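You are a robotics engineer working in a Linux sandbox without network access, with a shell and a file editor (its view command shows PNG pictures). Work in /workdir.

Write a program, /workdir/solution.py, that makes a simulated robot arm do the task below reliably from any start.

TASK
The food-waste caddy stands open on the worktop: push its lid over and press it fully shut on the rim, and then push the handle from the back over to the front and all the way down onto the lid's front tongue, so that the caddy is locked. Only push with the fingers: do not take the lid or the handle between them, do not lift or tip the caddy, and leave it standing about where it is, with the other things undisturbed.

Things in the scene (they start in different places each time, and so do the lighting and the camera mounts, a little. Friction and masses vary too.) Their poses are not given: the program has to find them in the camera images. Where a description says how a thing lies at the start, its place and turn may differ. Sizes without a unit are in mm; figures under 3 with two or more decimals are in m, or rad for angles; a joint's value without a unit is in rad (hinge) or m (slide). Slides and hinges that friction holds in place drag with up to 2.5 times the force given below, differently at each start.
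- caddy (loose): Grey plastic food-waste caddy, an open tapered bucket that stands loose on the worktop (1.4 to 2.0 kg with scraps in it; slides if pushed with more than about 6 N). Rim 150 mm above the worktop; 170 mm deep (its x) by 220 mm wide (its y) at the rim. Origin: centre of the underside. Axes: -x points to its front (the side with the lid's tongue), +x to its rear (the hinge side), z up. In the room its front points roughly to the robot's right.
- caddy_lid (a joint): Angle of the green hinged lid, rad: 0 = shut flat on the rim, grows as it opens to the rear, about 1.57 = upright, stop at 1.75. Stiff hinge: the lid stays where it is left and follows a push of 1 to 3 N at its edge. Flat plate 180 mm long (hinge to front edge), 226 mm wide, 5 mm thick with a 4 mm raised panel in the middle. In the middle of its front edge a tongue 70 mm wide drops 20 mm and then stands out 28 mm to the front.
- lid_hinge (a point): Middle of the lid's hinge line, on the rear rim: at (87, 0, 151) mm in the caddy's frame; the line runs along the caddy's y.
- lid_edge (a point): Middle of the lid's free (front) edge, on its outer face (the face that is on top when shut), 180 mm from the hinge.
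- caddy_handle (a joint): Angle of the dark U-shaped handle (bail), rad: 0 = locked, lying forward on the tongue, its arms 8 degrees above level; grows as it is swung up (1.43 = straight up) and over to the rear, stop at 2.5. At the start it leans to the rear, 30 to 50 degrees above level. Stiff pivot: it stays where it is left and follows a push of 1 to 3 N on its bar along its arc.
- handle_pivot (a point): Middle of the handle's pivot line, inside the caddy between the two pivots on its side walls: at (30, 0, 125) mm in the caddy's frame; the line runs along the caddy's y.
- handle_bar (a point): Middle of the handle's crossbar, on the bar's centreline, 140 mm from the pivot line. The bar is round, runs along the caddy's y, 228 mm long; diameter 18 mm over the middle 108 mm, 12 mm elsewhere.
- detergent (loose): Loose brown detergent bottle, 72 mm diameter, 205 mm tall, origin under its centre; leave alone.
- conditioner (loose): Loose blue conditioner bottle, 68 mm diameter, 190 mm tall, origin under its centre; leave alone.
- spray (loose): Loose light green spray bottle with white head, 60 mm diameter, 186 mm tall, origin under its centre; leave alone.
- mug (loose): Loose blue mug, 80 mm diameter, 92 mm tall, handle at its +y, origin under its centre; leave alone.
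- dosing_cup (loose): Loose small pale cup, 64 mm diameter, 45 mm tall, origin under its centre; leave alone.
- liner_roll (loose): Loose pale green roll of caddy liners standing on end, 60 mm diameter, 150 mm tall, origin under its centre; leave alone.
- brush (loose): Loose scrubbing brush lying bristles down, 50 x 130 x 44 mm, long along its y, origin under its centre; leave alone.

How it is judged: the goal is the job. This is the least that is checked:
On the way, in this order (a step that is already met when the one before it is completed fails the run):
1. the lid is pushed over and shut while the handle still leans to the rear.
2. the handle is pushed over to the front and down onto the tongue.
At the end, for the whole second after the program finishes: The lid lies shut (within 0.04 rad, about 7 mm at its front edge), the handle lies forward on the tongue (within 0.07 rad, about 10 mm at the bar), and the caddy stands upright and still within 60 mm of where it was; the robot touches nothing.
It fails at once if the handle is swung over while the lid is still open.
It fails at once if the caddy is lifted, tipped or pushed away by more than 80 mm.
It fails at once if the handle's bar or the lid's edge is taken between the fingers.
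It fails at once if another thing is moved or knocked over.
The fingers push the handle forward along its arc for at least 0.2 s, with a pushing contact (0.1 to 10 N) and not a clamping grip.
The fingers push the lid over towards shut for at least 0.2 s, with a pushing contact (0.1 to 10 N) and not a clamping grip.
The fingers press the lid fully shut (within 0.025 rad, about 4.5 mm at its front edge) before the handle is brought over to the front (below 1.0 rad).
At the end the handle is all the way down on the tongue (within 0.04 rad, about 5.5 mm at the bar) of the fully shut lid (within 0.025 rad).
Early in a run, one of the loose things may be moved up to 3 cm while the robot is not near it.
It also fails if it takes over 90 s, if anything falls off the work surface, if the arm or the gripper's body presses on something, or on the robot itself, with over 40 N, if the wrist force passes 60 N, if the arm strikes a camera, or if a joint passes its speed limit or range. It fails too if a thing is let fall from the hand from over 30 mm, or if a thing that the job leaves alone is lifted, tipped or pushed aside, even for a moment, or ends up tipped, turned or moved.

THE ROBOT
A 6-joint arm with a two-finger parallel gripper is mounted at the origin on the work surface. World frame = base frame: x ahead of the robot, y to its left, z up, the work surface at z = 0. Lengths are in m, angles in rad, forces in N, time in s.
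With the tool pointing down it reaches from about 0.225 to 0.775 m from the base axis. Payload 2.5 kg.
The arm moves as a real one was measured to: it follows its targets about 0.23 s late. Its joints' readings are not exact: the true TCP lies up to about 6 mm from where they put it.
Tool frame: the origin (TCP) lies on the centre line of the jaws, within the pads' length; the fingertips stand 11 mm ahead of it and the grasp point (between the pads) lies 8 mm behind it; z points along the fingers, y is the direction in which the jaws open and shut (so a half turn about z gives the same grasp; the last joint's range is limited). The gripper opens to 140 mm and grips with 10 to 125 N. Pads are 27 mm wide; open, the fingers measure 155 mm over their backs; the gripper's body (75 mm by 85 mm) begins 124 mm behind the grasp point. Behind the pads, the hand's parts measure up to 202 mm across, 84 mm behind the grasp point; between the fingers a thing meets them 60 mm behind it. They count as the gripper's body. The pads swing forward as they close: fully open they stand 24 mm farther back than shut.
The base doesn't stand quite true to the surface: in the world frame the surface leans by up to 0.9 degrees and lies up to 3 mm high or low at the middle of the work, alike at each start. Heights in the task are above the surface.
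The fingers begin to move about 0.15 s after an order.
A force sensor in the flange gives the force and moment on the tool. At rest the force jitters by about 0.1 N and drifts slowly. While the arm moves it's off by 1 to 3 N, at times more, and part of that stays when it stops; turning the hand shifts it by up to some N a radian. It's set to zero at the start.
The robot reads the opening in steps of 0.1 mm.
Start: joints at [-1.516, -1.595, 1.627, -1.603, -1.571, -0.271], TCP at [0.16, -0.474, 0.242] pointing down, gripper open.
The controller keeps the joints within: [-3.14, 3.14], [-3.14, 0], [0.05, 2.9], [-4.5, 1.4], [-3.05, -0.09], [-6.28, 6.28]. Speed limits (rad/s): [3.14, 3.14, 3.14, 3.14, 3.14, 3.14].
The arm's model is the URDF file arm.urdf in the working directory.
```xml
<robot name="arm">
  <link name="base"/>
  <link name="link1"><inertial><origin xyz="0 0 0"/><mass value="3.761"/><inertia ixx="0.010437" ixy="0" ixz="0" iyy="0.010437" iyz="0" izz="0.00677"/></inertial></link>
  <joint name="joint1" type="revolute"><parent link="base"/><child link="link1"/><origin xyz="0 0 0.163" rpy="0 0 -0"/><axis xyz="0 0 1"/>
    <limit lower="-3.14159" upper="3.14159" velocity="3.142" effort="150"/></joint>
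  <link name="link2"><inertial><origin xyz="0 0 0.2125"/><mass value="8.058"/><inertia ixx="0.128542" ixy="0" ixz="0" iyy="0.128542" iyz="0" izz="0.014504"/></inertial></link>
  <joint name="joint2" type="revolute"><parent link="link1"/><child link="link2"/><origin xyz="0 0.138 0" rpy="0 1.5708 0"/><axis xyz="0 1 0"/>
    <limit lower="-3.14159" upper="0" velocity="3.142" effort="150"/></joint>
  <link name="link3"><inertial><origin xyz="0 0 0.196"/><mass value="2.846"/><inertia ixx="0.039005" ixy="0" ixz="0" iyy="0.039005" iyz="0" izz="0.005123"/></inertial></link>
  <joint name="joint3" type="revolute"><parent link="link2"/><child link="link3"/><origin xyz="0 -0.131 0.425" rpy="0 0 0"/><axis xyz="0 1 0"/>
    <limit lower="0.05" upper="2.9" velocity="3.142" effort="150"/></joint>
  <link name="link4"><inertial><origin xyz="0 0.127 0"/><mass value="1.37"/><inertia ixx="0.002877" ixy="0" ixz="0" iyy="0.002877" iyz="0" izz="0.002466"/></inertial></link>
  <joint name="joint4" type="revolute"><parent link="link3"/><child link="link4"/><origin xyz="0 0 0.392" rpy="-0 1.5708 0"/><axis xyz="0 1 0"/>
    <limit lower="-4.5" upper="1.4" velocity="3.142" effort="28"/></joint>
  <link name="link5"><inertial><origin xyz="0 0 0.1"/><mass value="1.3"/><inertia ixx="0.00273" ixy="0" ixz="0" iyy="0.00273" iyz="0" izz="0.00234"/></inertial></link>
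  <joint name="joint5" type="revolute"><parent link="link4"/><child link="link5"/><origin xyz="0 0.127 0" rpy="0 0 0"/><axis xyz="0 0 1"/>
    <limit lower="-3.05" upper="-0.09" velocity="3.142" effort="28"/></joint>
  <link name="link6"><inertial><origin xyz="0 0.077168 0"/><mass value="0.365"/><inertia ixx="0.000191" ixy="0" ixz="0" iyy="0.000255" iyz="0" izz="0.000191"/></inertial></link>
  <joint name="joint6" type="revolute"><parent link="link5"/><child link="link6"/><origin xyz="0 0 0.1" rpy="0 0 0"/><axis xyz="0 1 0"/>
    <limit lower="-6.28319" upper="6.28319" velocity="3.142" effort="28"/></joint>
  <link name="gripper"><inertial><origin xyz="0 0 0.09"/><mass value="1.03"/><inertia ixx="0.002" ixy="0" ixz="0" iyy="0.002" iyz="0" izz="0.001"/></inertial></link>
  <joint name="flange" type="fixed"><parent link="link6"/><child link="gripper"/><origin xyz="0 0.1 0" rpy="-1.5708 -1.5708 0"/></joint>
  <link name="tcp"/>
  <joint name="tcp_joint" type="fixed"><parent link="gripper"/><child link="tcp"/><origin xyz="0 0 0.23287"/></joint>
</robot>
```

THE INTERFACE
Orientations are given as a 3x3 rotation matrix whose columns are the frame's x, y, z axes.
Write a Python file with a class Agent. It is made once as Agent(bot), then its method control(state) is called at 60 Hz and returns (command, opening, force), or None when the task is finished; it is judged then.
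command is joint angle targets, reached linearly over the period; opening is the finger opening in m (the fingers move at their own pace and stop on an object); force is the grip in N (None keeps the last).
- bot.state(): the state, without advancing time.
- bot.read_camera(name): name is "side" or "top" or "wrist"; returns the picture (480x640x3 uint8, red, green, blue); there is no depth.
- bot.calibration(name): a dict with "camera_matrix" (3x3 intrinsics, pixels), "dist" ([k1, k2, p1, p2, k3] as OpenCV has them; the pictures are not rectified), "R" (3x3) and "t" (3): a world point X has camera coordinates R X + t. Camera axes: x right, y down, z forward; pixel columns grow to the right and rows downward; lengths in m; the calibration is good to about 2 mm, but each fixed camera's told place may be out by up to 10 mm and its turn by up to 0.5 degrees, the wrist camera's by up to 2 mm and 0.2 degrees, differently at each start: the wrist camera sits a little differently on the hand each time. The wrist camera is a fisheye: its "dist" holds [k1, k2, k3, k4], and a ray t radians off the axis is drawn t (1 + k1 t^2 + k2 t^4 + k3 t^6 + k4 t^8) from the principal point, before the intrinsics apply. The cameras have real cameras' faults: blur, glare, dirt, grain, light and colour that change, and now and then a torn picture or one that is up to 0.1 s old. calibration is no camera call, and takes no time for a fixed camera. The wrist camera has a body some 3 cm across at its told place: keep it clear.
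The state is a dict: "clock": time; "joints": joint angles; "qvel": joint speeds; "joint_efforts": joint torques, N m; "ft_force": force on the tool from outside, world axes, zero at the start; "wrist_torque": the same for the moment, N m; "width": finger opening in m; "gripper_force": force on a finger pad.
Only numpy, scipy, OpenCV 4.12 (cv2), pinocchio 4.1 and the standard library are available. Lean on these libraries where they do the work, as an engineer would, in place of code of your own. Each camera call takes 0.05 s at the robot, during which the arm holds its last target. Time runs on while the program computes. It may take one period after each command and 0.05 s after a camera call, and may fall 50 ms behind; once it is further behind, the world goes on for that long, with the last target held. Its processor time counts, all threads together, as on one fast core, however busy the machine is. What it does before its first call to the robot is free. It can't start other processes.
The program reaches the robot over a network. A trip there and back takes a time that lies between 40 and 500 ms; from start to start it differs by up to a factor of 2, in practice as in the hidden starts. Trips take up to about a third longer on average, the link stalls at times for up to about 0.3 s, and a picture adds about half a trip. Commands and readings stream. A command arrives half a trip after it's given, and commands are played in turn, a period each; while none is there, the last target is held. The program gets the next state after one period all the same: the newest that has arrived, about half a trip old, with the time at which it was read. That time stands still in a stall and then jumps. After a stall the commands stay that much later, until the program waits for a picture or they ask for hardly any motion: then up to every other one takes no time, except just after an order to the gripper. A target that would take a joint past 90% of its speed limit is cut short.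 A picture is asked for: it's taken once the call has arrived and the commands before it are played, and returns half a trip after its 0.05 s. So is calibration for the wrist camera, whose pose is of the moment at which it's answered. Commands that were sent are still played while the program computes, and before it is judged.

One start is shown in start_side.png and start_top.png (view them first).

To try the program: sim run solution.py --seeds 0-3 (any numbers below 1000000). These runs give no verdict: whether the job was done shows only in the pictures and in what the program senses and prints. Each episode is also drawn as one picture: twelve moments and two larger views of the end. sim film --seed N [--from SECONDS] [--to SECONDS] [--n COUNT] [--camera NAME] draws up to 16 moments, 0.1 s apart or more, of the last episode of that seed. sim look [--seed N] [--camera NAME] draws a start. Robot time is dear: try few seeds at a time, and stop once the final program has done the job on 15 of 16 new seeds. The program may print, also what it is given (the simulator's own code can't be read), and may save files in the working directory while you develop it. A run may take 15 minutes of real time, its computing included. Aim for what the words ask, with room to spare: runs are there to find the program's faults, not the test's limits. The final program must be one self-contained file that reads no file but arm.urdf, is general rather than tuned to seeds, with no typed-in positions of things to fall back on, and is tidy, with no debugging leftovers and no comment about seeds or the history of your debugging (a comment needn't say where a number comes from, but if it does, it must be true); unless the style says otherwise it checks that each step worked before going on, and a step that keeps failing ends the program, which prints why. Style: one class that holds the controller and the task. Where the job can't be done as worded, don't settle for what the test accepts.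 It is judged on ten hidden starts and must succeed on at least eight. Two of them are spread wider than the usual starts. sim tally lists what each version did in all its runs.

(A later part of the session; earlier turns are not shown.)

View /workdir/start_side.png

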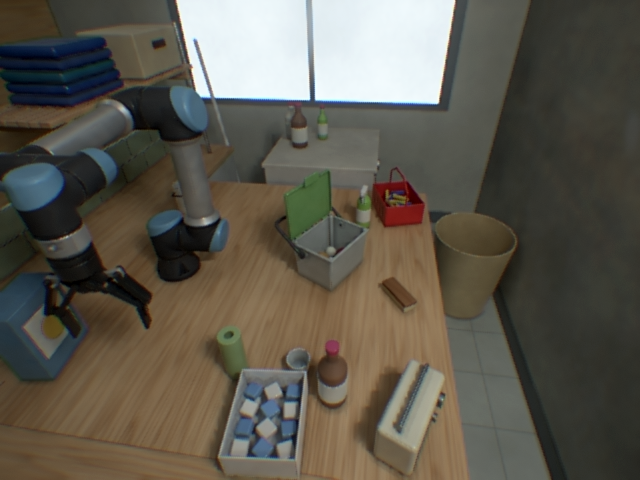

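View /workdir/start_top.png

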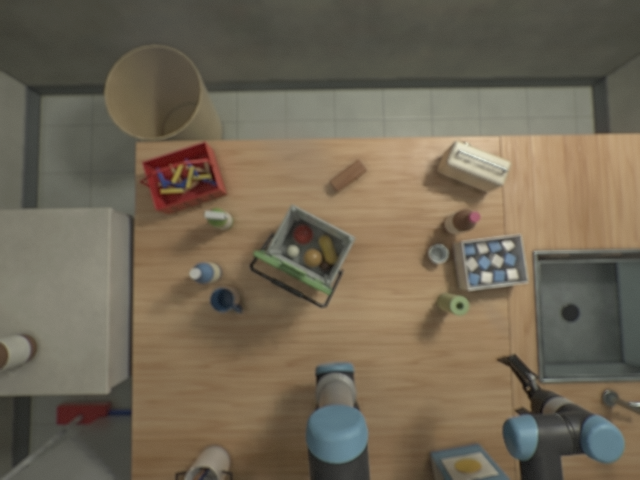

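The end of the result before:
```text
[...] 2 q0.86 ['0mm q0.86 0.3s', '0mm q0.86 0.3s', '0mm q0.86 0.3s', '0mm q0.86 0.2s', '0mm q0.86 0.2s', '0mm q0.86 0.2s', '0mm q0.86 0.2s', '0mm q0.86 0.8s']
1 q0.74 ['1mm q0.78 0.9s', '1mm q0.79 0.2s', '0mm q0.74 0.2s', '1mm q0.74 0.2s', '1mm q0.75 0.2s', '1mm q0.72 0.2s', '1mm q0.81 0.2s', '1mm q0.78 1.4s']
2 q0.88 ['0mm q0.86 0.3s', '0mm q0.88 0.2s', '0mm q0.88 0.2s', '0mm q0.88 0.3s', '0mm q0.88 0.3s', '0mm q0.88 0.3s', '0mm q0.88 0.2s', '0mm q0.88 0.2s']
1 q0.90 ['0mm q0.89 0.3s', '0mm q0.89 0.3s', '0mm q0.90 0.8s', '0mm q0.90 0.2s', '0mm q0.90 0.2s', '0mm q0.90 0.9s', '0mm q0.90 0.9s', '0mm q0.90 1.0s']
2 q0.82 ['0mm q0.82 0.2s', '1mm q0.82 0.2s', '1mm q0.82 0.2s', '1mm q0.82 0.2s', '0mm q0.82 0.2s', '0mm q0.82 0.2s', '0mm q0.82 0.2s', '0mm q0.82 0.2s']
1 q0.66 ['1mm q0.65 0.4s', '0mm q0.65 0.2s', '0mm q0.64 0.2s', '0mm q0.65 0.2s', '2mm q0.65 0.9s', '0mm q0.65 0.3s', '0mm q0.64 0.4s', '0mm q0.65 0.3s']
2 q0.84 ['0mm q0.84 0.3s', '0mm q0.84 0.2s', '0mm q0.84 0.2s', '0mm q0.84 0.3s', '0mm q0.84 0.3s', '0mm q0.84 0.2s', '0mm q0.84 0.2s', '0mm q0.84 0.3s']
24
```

```bash
cd /workdir; awk 'length>120' solution.py; sim run solution.py --seeds 1000-1003
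```

```text
seed 1000: ran (58.4 s, 1.23 s of it while the program computed)
  peaks (forces smoothed over 0.04 s; joint_speed as a share of its limit): {'wrist_N': 9.38, 'joint_speed': 0.27}
  printed:
    Lid pressed: firm stop, seen at 0.009 rad.
    Handle pressed: stop +0.5 mm from locked, seen at -0.045 rad.
    The caddy is shut and locked, and is seen 6 mm from where it stood.
seed 1001: ran (61.89 s, 1.16 s of it while the program computed)
  peaks (forces smoothed over 0.04 s; joint_speed as a share of its limit): {'wrist_N': 8.97, 'joint_speed': 0.27}
  printed:
    Lid pressed: firm stop, seen at 0.012 rad.
    Handle pressed: stop +0.6 mm from locked, seen at -0.047 rad.
    The caddy is shut and locked, and is seen 3 mm from where it stood.
seed 1002: ran (59.75 s, 1.27 s of it while the program computed)
  peaks (forces smoothed over 0.04 s; joint_speed as a share of its limit): {'wrist_N': 10.32, 'joint_speed': 0.27}
  printed:
    Lid pressed: firm stop, seen at -0.010 rad.
    Handle pressed: stop +0.3 mm from locked, seen at -0.050 rad.
    The caddy is shut and locked, and is seen 2 mm from where it stood.
seed 1003: ran (57.37 s, 1.38 s of it while the program computed)
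  peaks (forces smoothed over 0.04 s; joint_speed as a share of its limit): {'wrist_N': 8.12, 'joint_speed': 0.27}
  printed:
    Lid pressed: firm stop, seen at 0.006 rad.
    Handle pressed: stop +0.6 mm from locked, seen at -0.052 rad.
    The caddy is shut and locked, and is seen 3 mm from where it stood.
seed 1000 drawn, picture: /workdir/pics/film_13_1000.png
seed 1001 drawn, picture: /workdir/pics/film_13_1001.png
seed 1002 drawn, picture: /workdir/pics/film_13_1002.png
seed 1003 drawn, picture: /workdir/pics/film_13_1003.png
4 run
```

```bash
cd /workdir; sim run solution.py --seeds 1004-1009 | grep -v printed; sim film --seed 1002 --from 9 --to 54 --n 16 --camera wrist
```

View /workdir/pics/film_13_1002.png

```text
seed 1004: ran (56.33 s, 1.46 s of it while the program computed)
  peaks (forces smoothed over 0.04 s; joint_speed as a share of its limit): {'wrist_N': 10.32, 'joint_speed': 0.27}
    Lid pressed: firm stop, seen at 0.008 rad.
    Handle pressed: stop +0.6 mm from locked, seen at -0.059 rad.
    The caddy is shut and locked, and is seen 4 mm from where it stood.
seed 1005: ran (61.15 s, 1.61 s of it while the program computed)
  peaks (forces smoothed over 0.04 s; joint_speed as a share of its limit): {'wrist_N': 8.21, 'joint_speed': 0.28}
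    Lid pressed: firm stop, seen at -0.005 rad.
    Handle pressed: stop +0.1 mm from locked, seen at -0.050 rad.
    The caddy is shut and locked, and is seen 3 mm from where it stood.
seed 1006: ran (57.21 s, 1.3 s of it while the program computed)
  peaks (forces smoothed over 0.04 s; joint_speed as a share of its limit): {'wrist_N': 8.94, 'joint_speed': 0.27}
    Lid pressed: firm stop, seen at -0.007 rad.
    Handle pressed: stop +0.6 mm from locked, seen at -0.049 rad.
    The caddy is shut and locked, and is seen 2 mm from where it stood.
seed 1007: ran (60.9 s, 1.57 s of it while the program computed)
  peaks (forces smoothed over 0.04 s; joint_speed as a share of its limit): {'wrist_N': 11.05, 'joint_speed': 0.28}
    Lid pressed: firm stop, seen at -0.013 rad.
    Handle pressed: stop +0.2 mm from locked, seen at -0.046 rad.
    The caddy is shut and locked, and is seen 2 mm from where it stood.
seed 1008: ran (57.58 s, 1.42 s of it while the program computed)
  peaks (forces smoothed over 0.04 s; joint_speed as a share of its limit): {'wrist_N': 9.08, 'joint_speed': 0.26}
    Lid pressed: firm stop, seen at -0.006 rad.
    Handle pressed: stop +0.7 mm from locked, seen at -0.026 rad.
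    The caddy is shut and locked, and is seen 3 mm from where it stood.
seed 1009: ran (57.7 s, 1.38 s of it while the program computed)
  peaks (forces smoothed over 0.04 s; joint_speed as a share of its limit): {'wrist_N': 11.23, 'joint_speed': 0.27}
    Lid pressed: firm stop, seen at 0.005 rad.
    Handle pressed: stop +0.7 mm from locked, seen at -0.050 rad.
    The caddy is shut and locked, and is seen 3 mm from where it stood.
seed 1004 drawn, picture: /workdir/pics/film_19_1004.png
seed 1005 drawn, picture: /workdir/pics/film_19_1005.png
seed 1006 drawn, picture: /workdir/pics/film_19_1006.png
seed 1007 drawn, picture: /workdir/pics/film_19_1007.png
seed 1008 drawn, picture: /workdir/pics/film_19_1008.png
seed 1009 drawn, picture: /workdir/pics/film_19_1009.png
6 run
picture: /workdir/pics/part_1_1002.png
```

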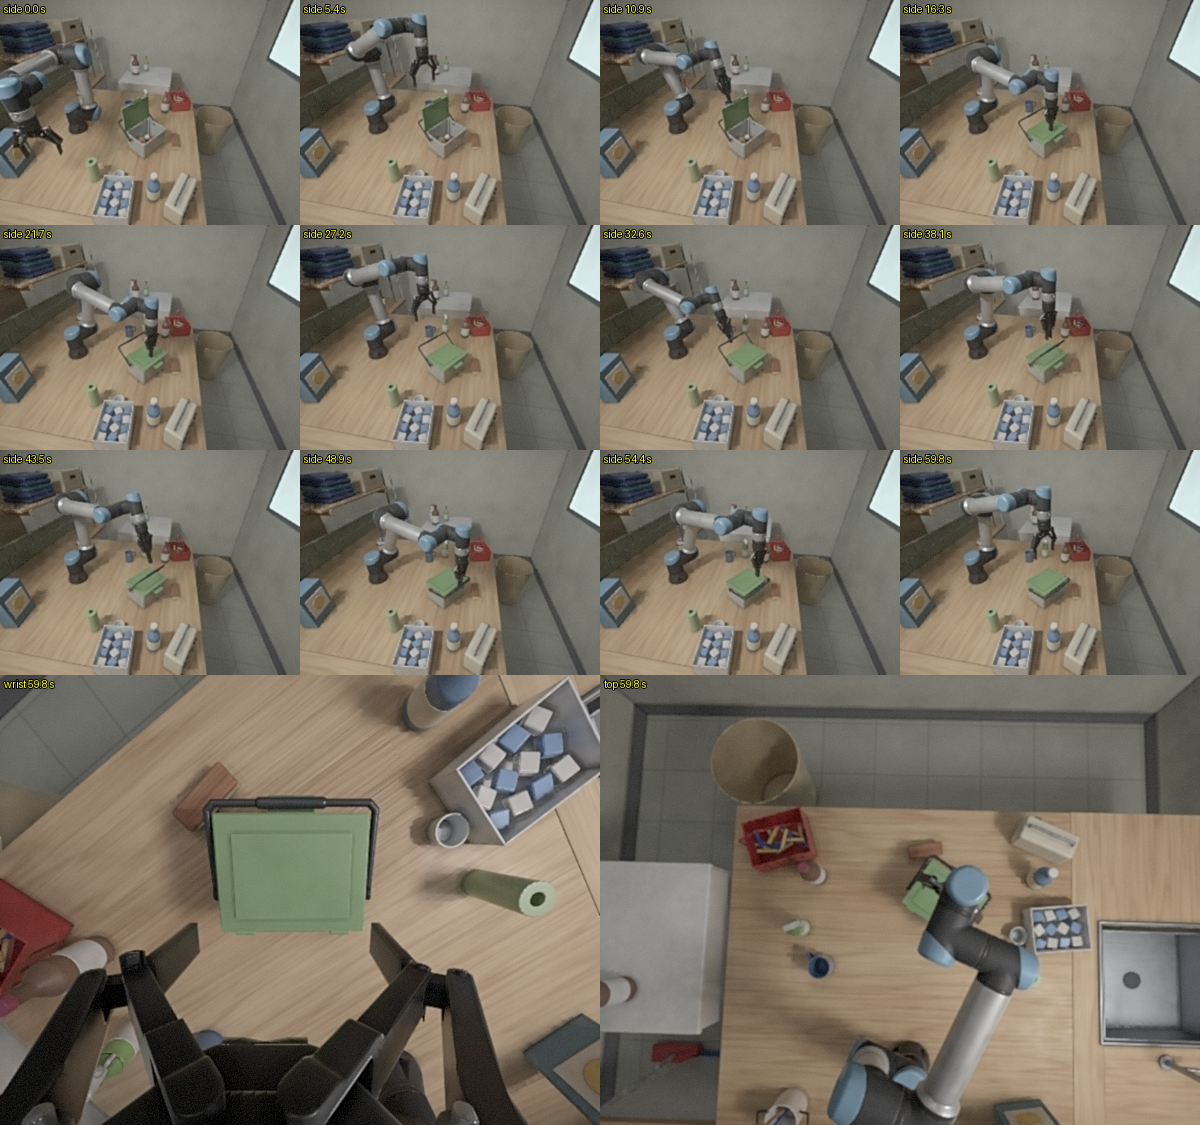

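```bash
cd /workdir; sim run solution.py --seeds 1010-1015 | grep -v -e printed -e drawn; sim tally | tail -3; python3 -c "
import cv2,glob,numpy as np
ims=[cv2.resize(cv2.imread(glob.glob(f'pics/film_*_{s}.png')[0])[675:,:600],(450,338)) for s in range(1000,1016)]
cv2.imwrite('m.png',np.vstack([np.hstack(ims[i:i+4]) for i in range(0,16,4)]))"
```

View /workdir/m.png

View /workdir/pics/part_1_1002.png

```text
seed 1010: ran (57.83 s, 1.43 s of it while the program computed)
  peaks (forces smoothed over 0.04 s; joint_speed as a share of its limit): {'wrist_N': 10.35, 'joint_speed': 0.27}
    Lid pressed: firm stop, seen at 0.030 rad.
    Handle pressed: stop +0.8 mm from locked, seen at -0.055 rad.
    The caddy is shut and locked, and is seen 6 mm from where it stood.
seed 1011: ran (57.93 s, 1.32 s of it while the program computed)
  peaks (forces smoothed over 0.04 s; joint_speed as a share of its limit): {'wrist_N': 11.01, 'joint_speed': 0.27}
    Lid pressed: firm stop, seen at -0.033 rad.
    Handle pressed: stop +0.1 mm from locked, seen at -0.030 rad.
    The caddy is shut and locked, and is seen 4 mm from where it stood.
seed 1012: ran (61.07 s, 1.38 s of it while the program computed)
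  peaks (forces smoothed over 0.04 s; joint_speed as a share of its limit): {'wrist_N': 8.88, 'joint_speed': 0.27}
    Lid pressed: firm stop, seen at -0.002 rad.
    Handle pressed: stop +0.7 mm from locked, seen at -0.037 rad.
    The caddy is shut and locked, and is seen 3 mm from where it stood.
seed 1013: ran (55.7 s, 1.27 s of it while the program computed)
  peaks (forces smoothed over 0.04 s; joint_speed as a share of its limit): {'wrist_N': 10.2, 'joint_speed': 0.27}
    Lid pressed: firm stop, seen at -0.003 rad.
    Handle pressed: stop +0.7 mm from locked, seen at -0.021 rad.
    The caddy is shut and locked, and is seen 4 mm from where it stood.
seed 1014: ran (63.74 s, 4.74 s of it while the program computed)
  peaks (forces smoothed over 0.04 s; joint_speed as a share of its limit): {'wrist_N': 8.85, 'joint_speed': 0.26}
    Lid pressed: firm stop, seen at 0.018 rad.
    Handle pressed: stop +0.7 mm from locked, seen at -0.052 rad.
    The caddy is shut and locked, and is seen 4 mm from where it stood.
seed 1015: ran (63.33 s, 1.23 s of it while the program computed)
  peaks (forces smoothed over 0.04 s; joint_speed as a share of its limit): {'wrist_N': 9.34, 'joint_speed': 0.27}
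    Lid pressed: firm stop, seen at -0.008 rad.
    Handle pressed: stop +0.1 mm from locked, seen at -0.063 rad.
    The caddy is shut and locked, and is seen 10 mm from where it stood.
6 run
version 5, dev/logged.py: 1 runs, on seeds 0; peak wrist force 11 N, highest fall 0 mm, largest shift of a thing to be left alone 0 mm
version 6, dev/logged.py: 4 runs, on seeds 11,28,43,47; peak wrist force 10 N, highest fall 0 mm, largest shift of a thing to be left alone 0 mm
version 7, solution.py as it stands: 16 runs, on seeds 1000-1015; peak wrist force 11 N, highest fall 0 mm, largest shift of a thing to be left alone 1 mm
```

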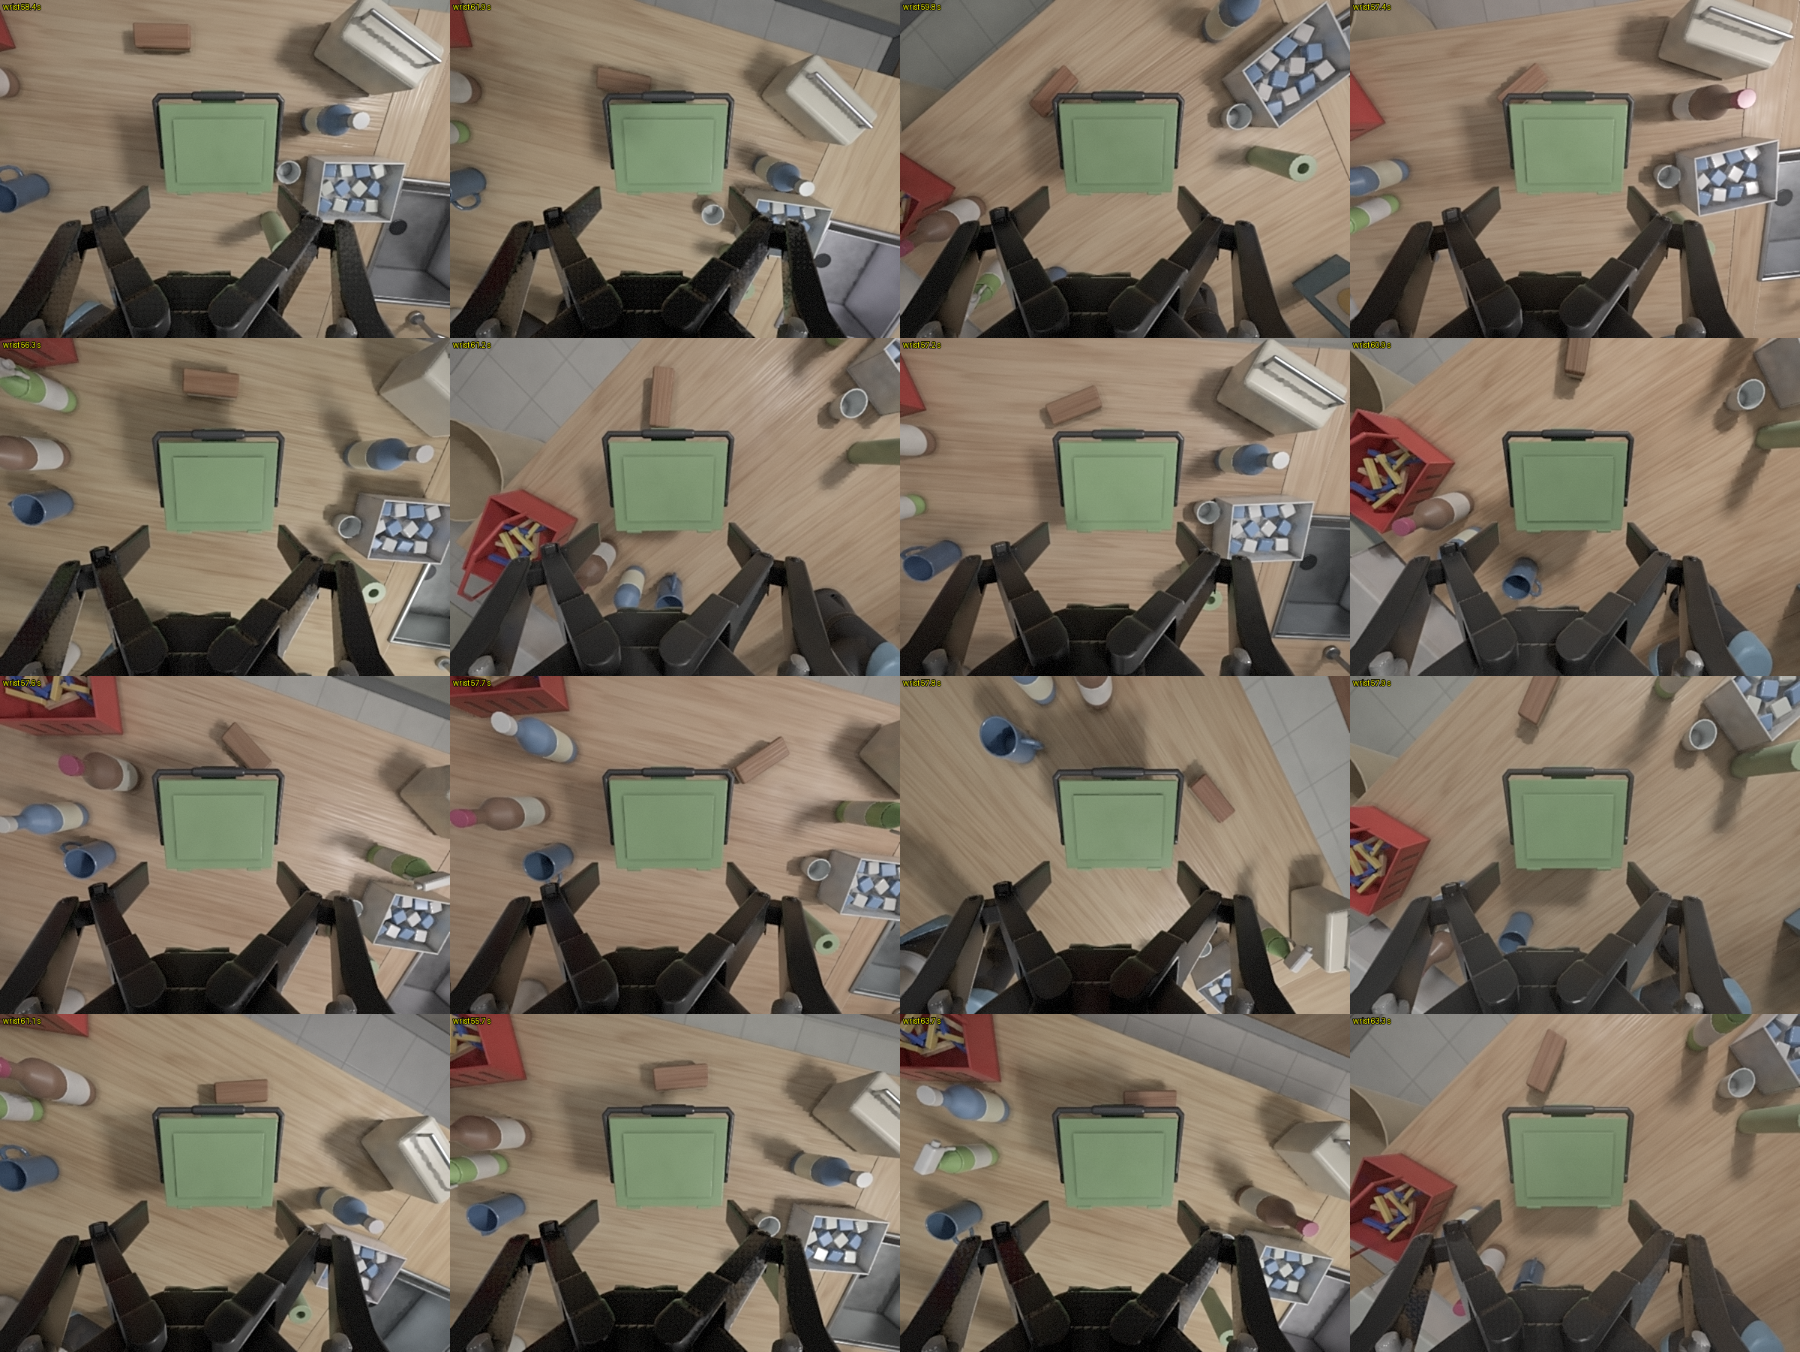

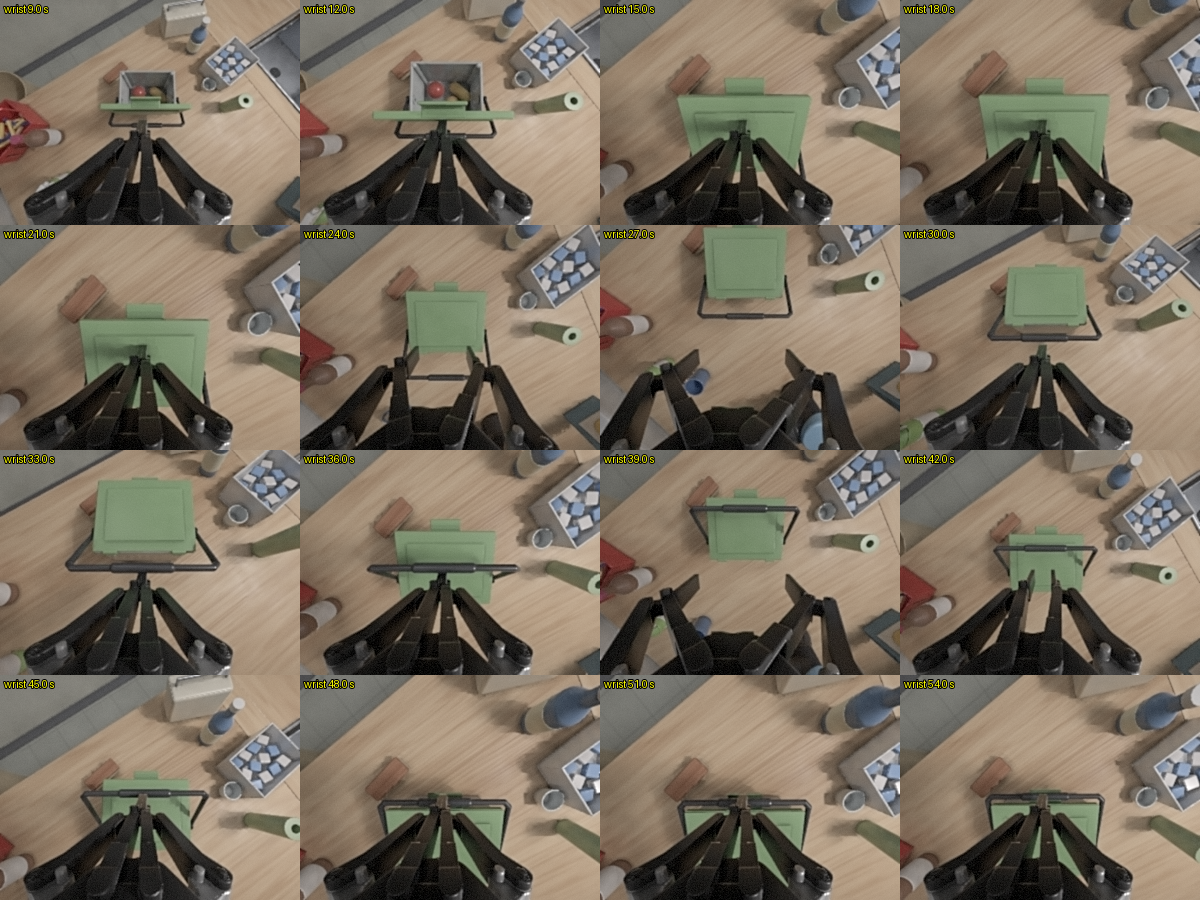

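```bash
cd /workdir; for s in 1005 1015 1007 1000; do sim film --seed $s --from 29 --to 36 --n 8 --camera wrist | awk '{print $2}'; done > data/f.txt; python3 -c "
import cv2,numpy as np
ims=[cv2.imread(f) for f in open('data/f.txt').read().split()]; print([i.shape for i in ims])
cv2.imwrite('m.png',np.vstack(ims))"; sim film --seed 1005 --from 30 --to 35 --n 6 --camera side
```

View /workdir/m.png

```text
[(900, 1200, 3), (900, 1200, 3), (900, 1200, 3), (900, 1200, 3)]
picture: /workdir/pics/part_6_1005.png
```

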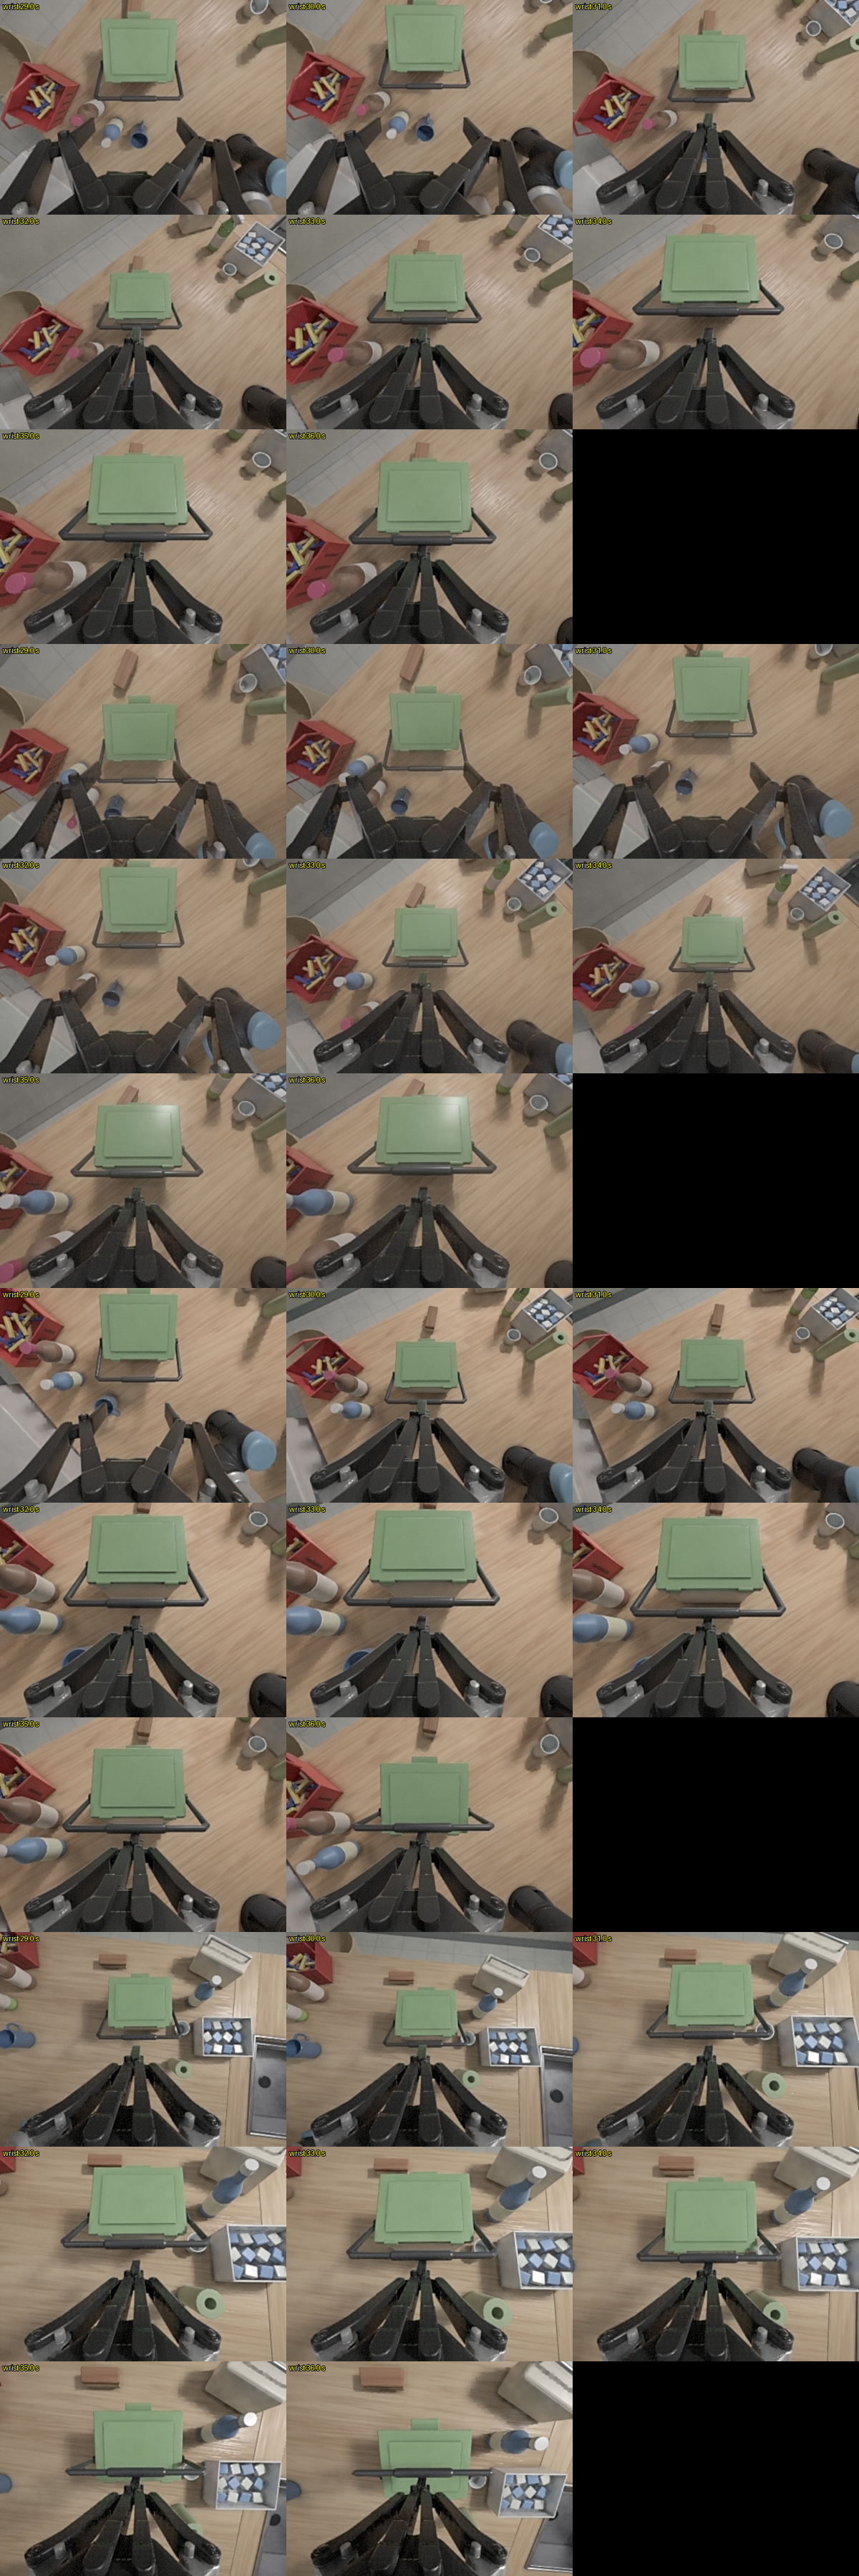

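```bash
cd /workdir; f=$(sim film --seed 1005 --from 33.5 --to 35.6 --n 4 --camera side | awk '{print $2}'); python3 -c "
import cv2,numpy as np
im=cv2.imread('$f'); print(im.shape); h,w=im.shape[0]//2,im.shape[1]//2
T=[im[r*h:(r+1)*h,c*w:(c+1)*w] for r in (0,1) for c in (0,1)]
T=[cv2.resize(t[int(.2*h):int(.62*h),int(.3*w):int(.68*w)],None,fx=3.5,fy=3.5,interpolation=cv2.INTER_CUBIC) for t in T]
cv2.imwrite('m.png',np.vstack([np.hstack(T[:2]),np.hstack(T[2:])]))"; sim film --seed 1005 --from 29.5 --to 41 --n 2 --camera wrist
```

View /workdir/m.png

```text
(900, 1200, 3)
picture: /workdir/pics/part_8_1005.png
```

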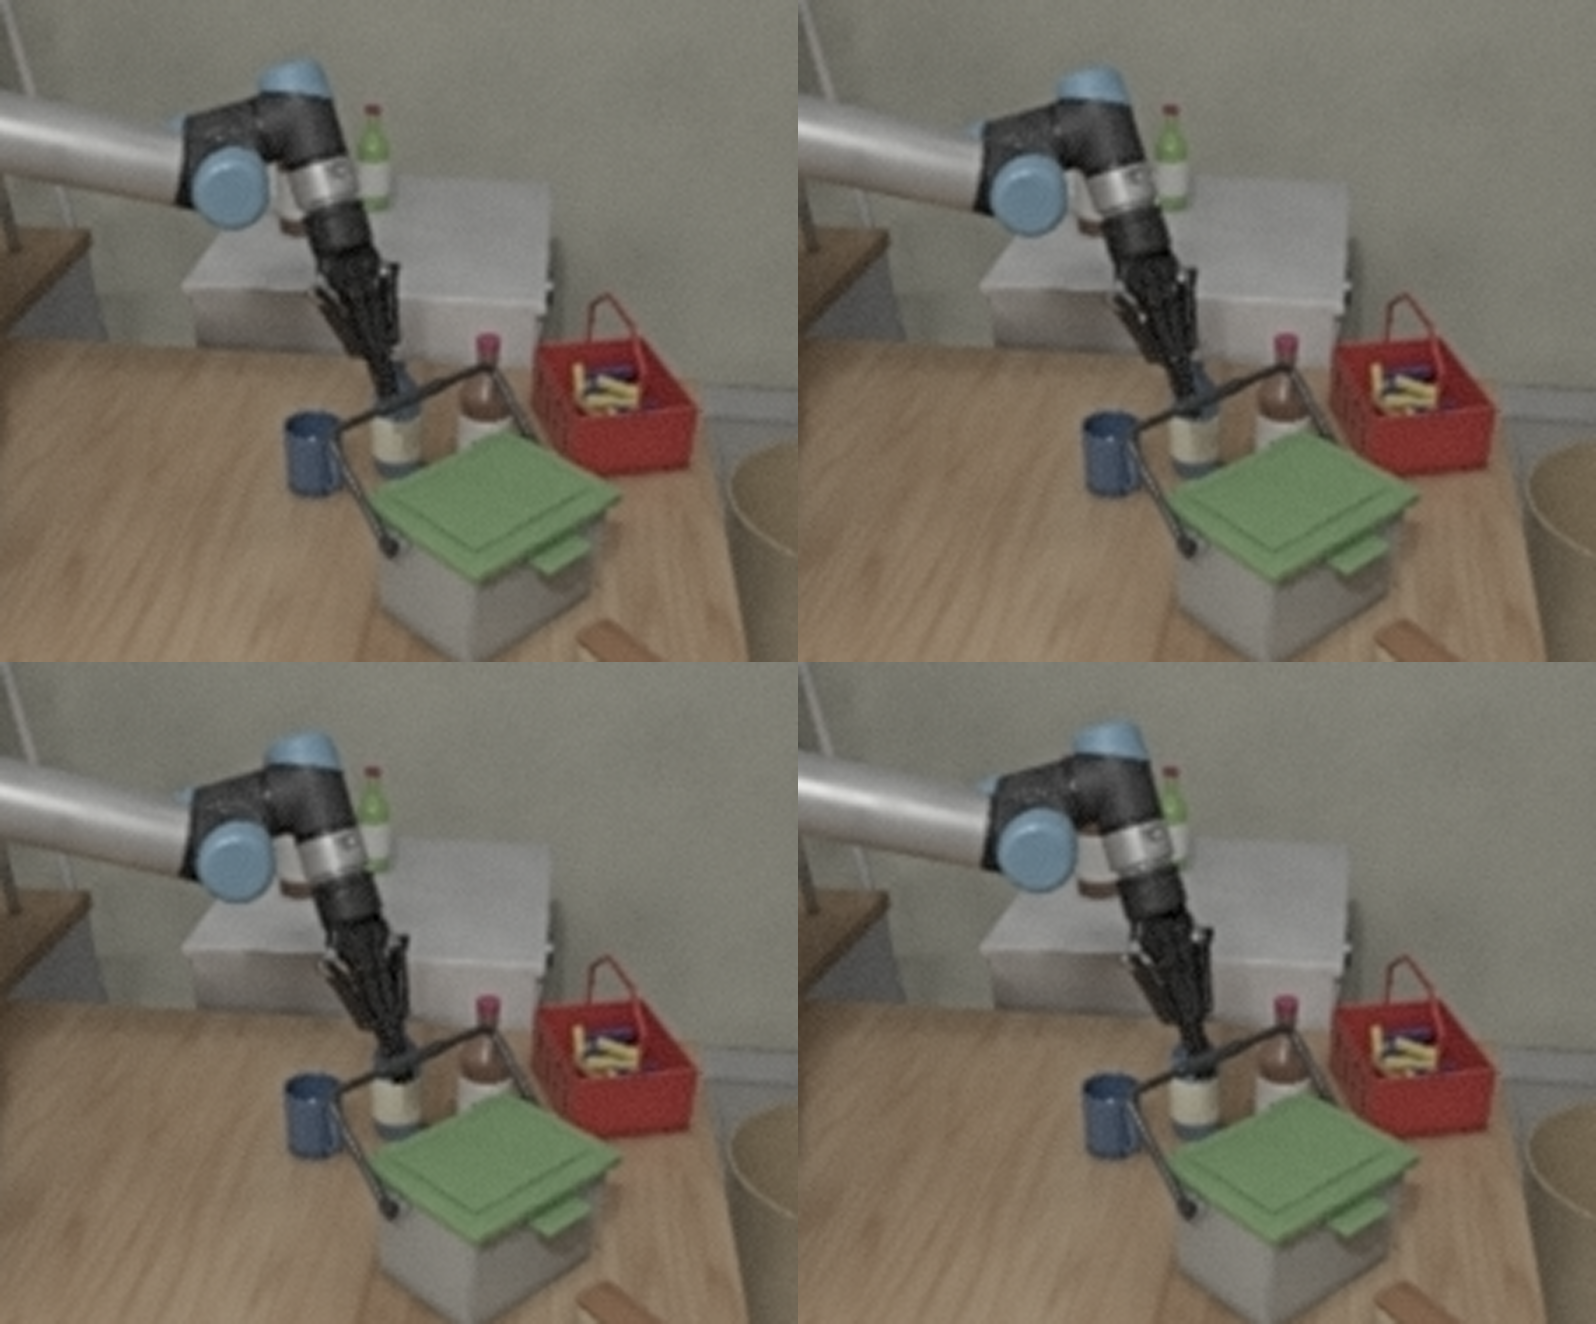

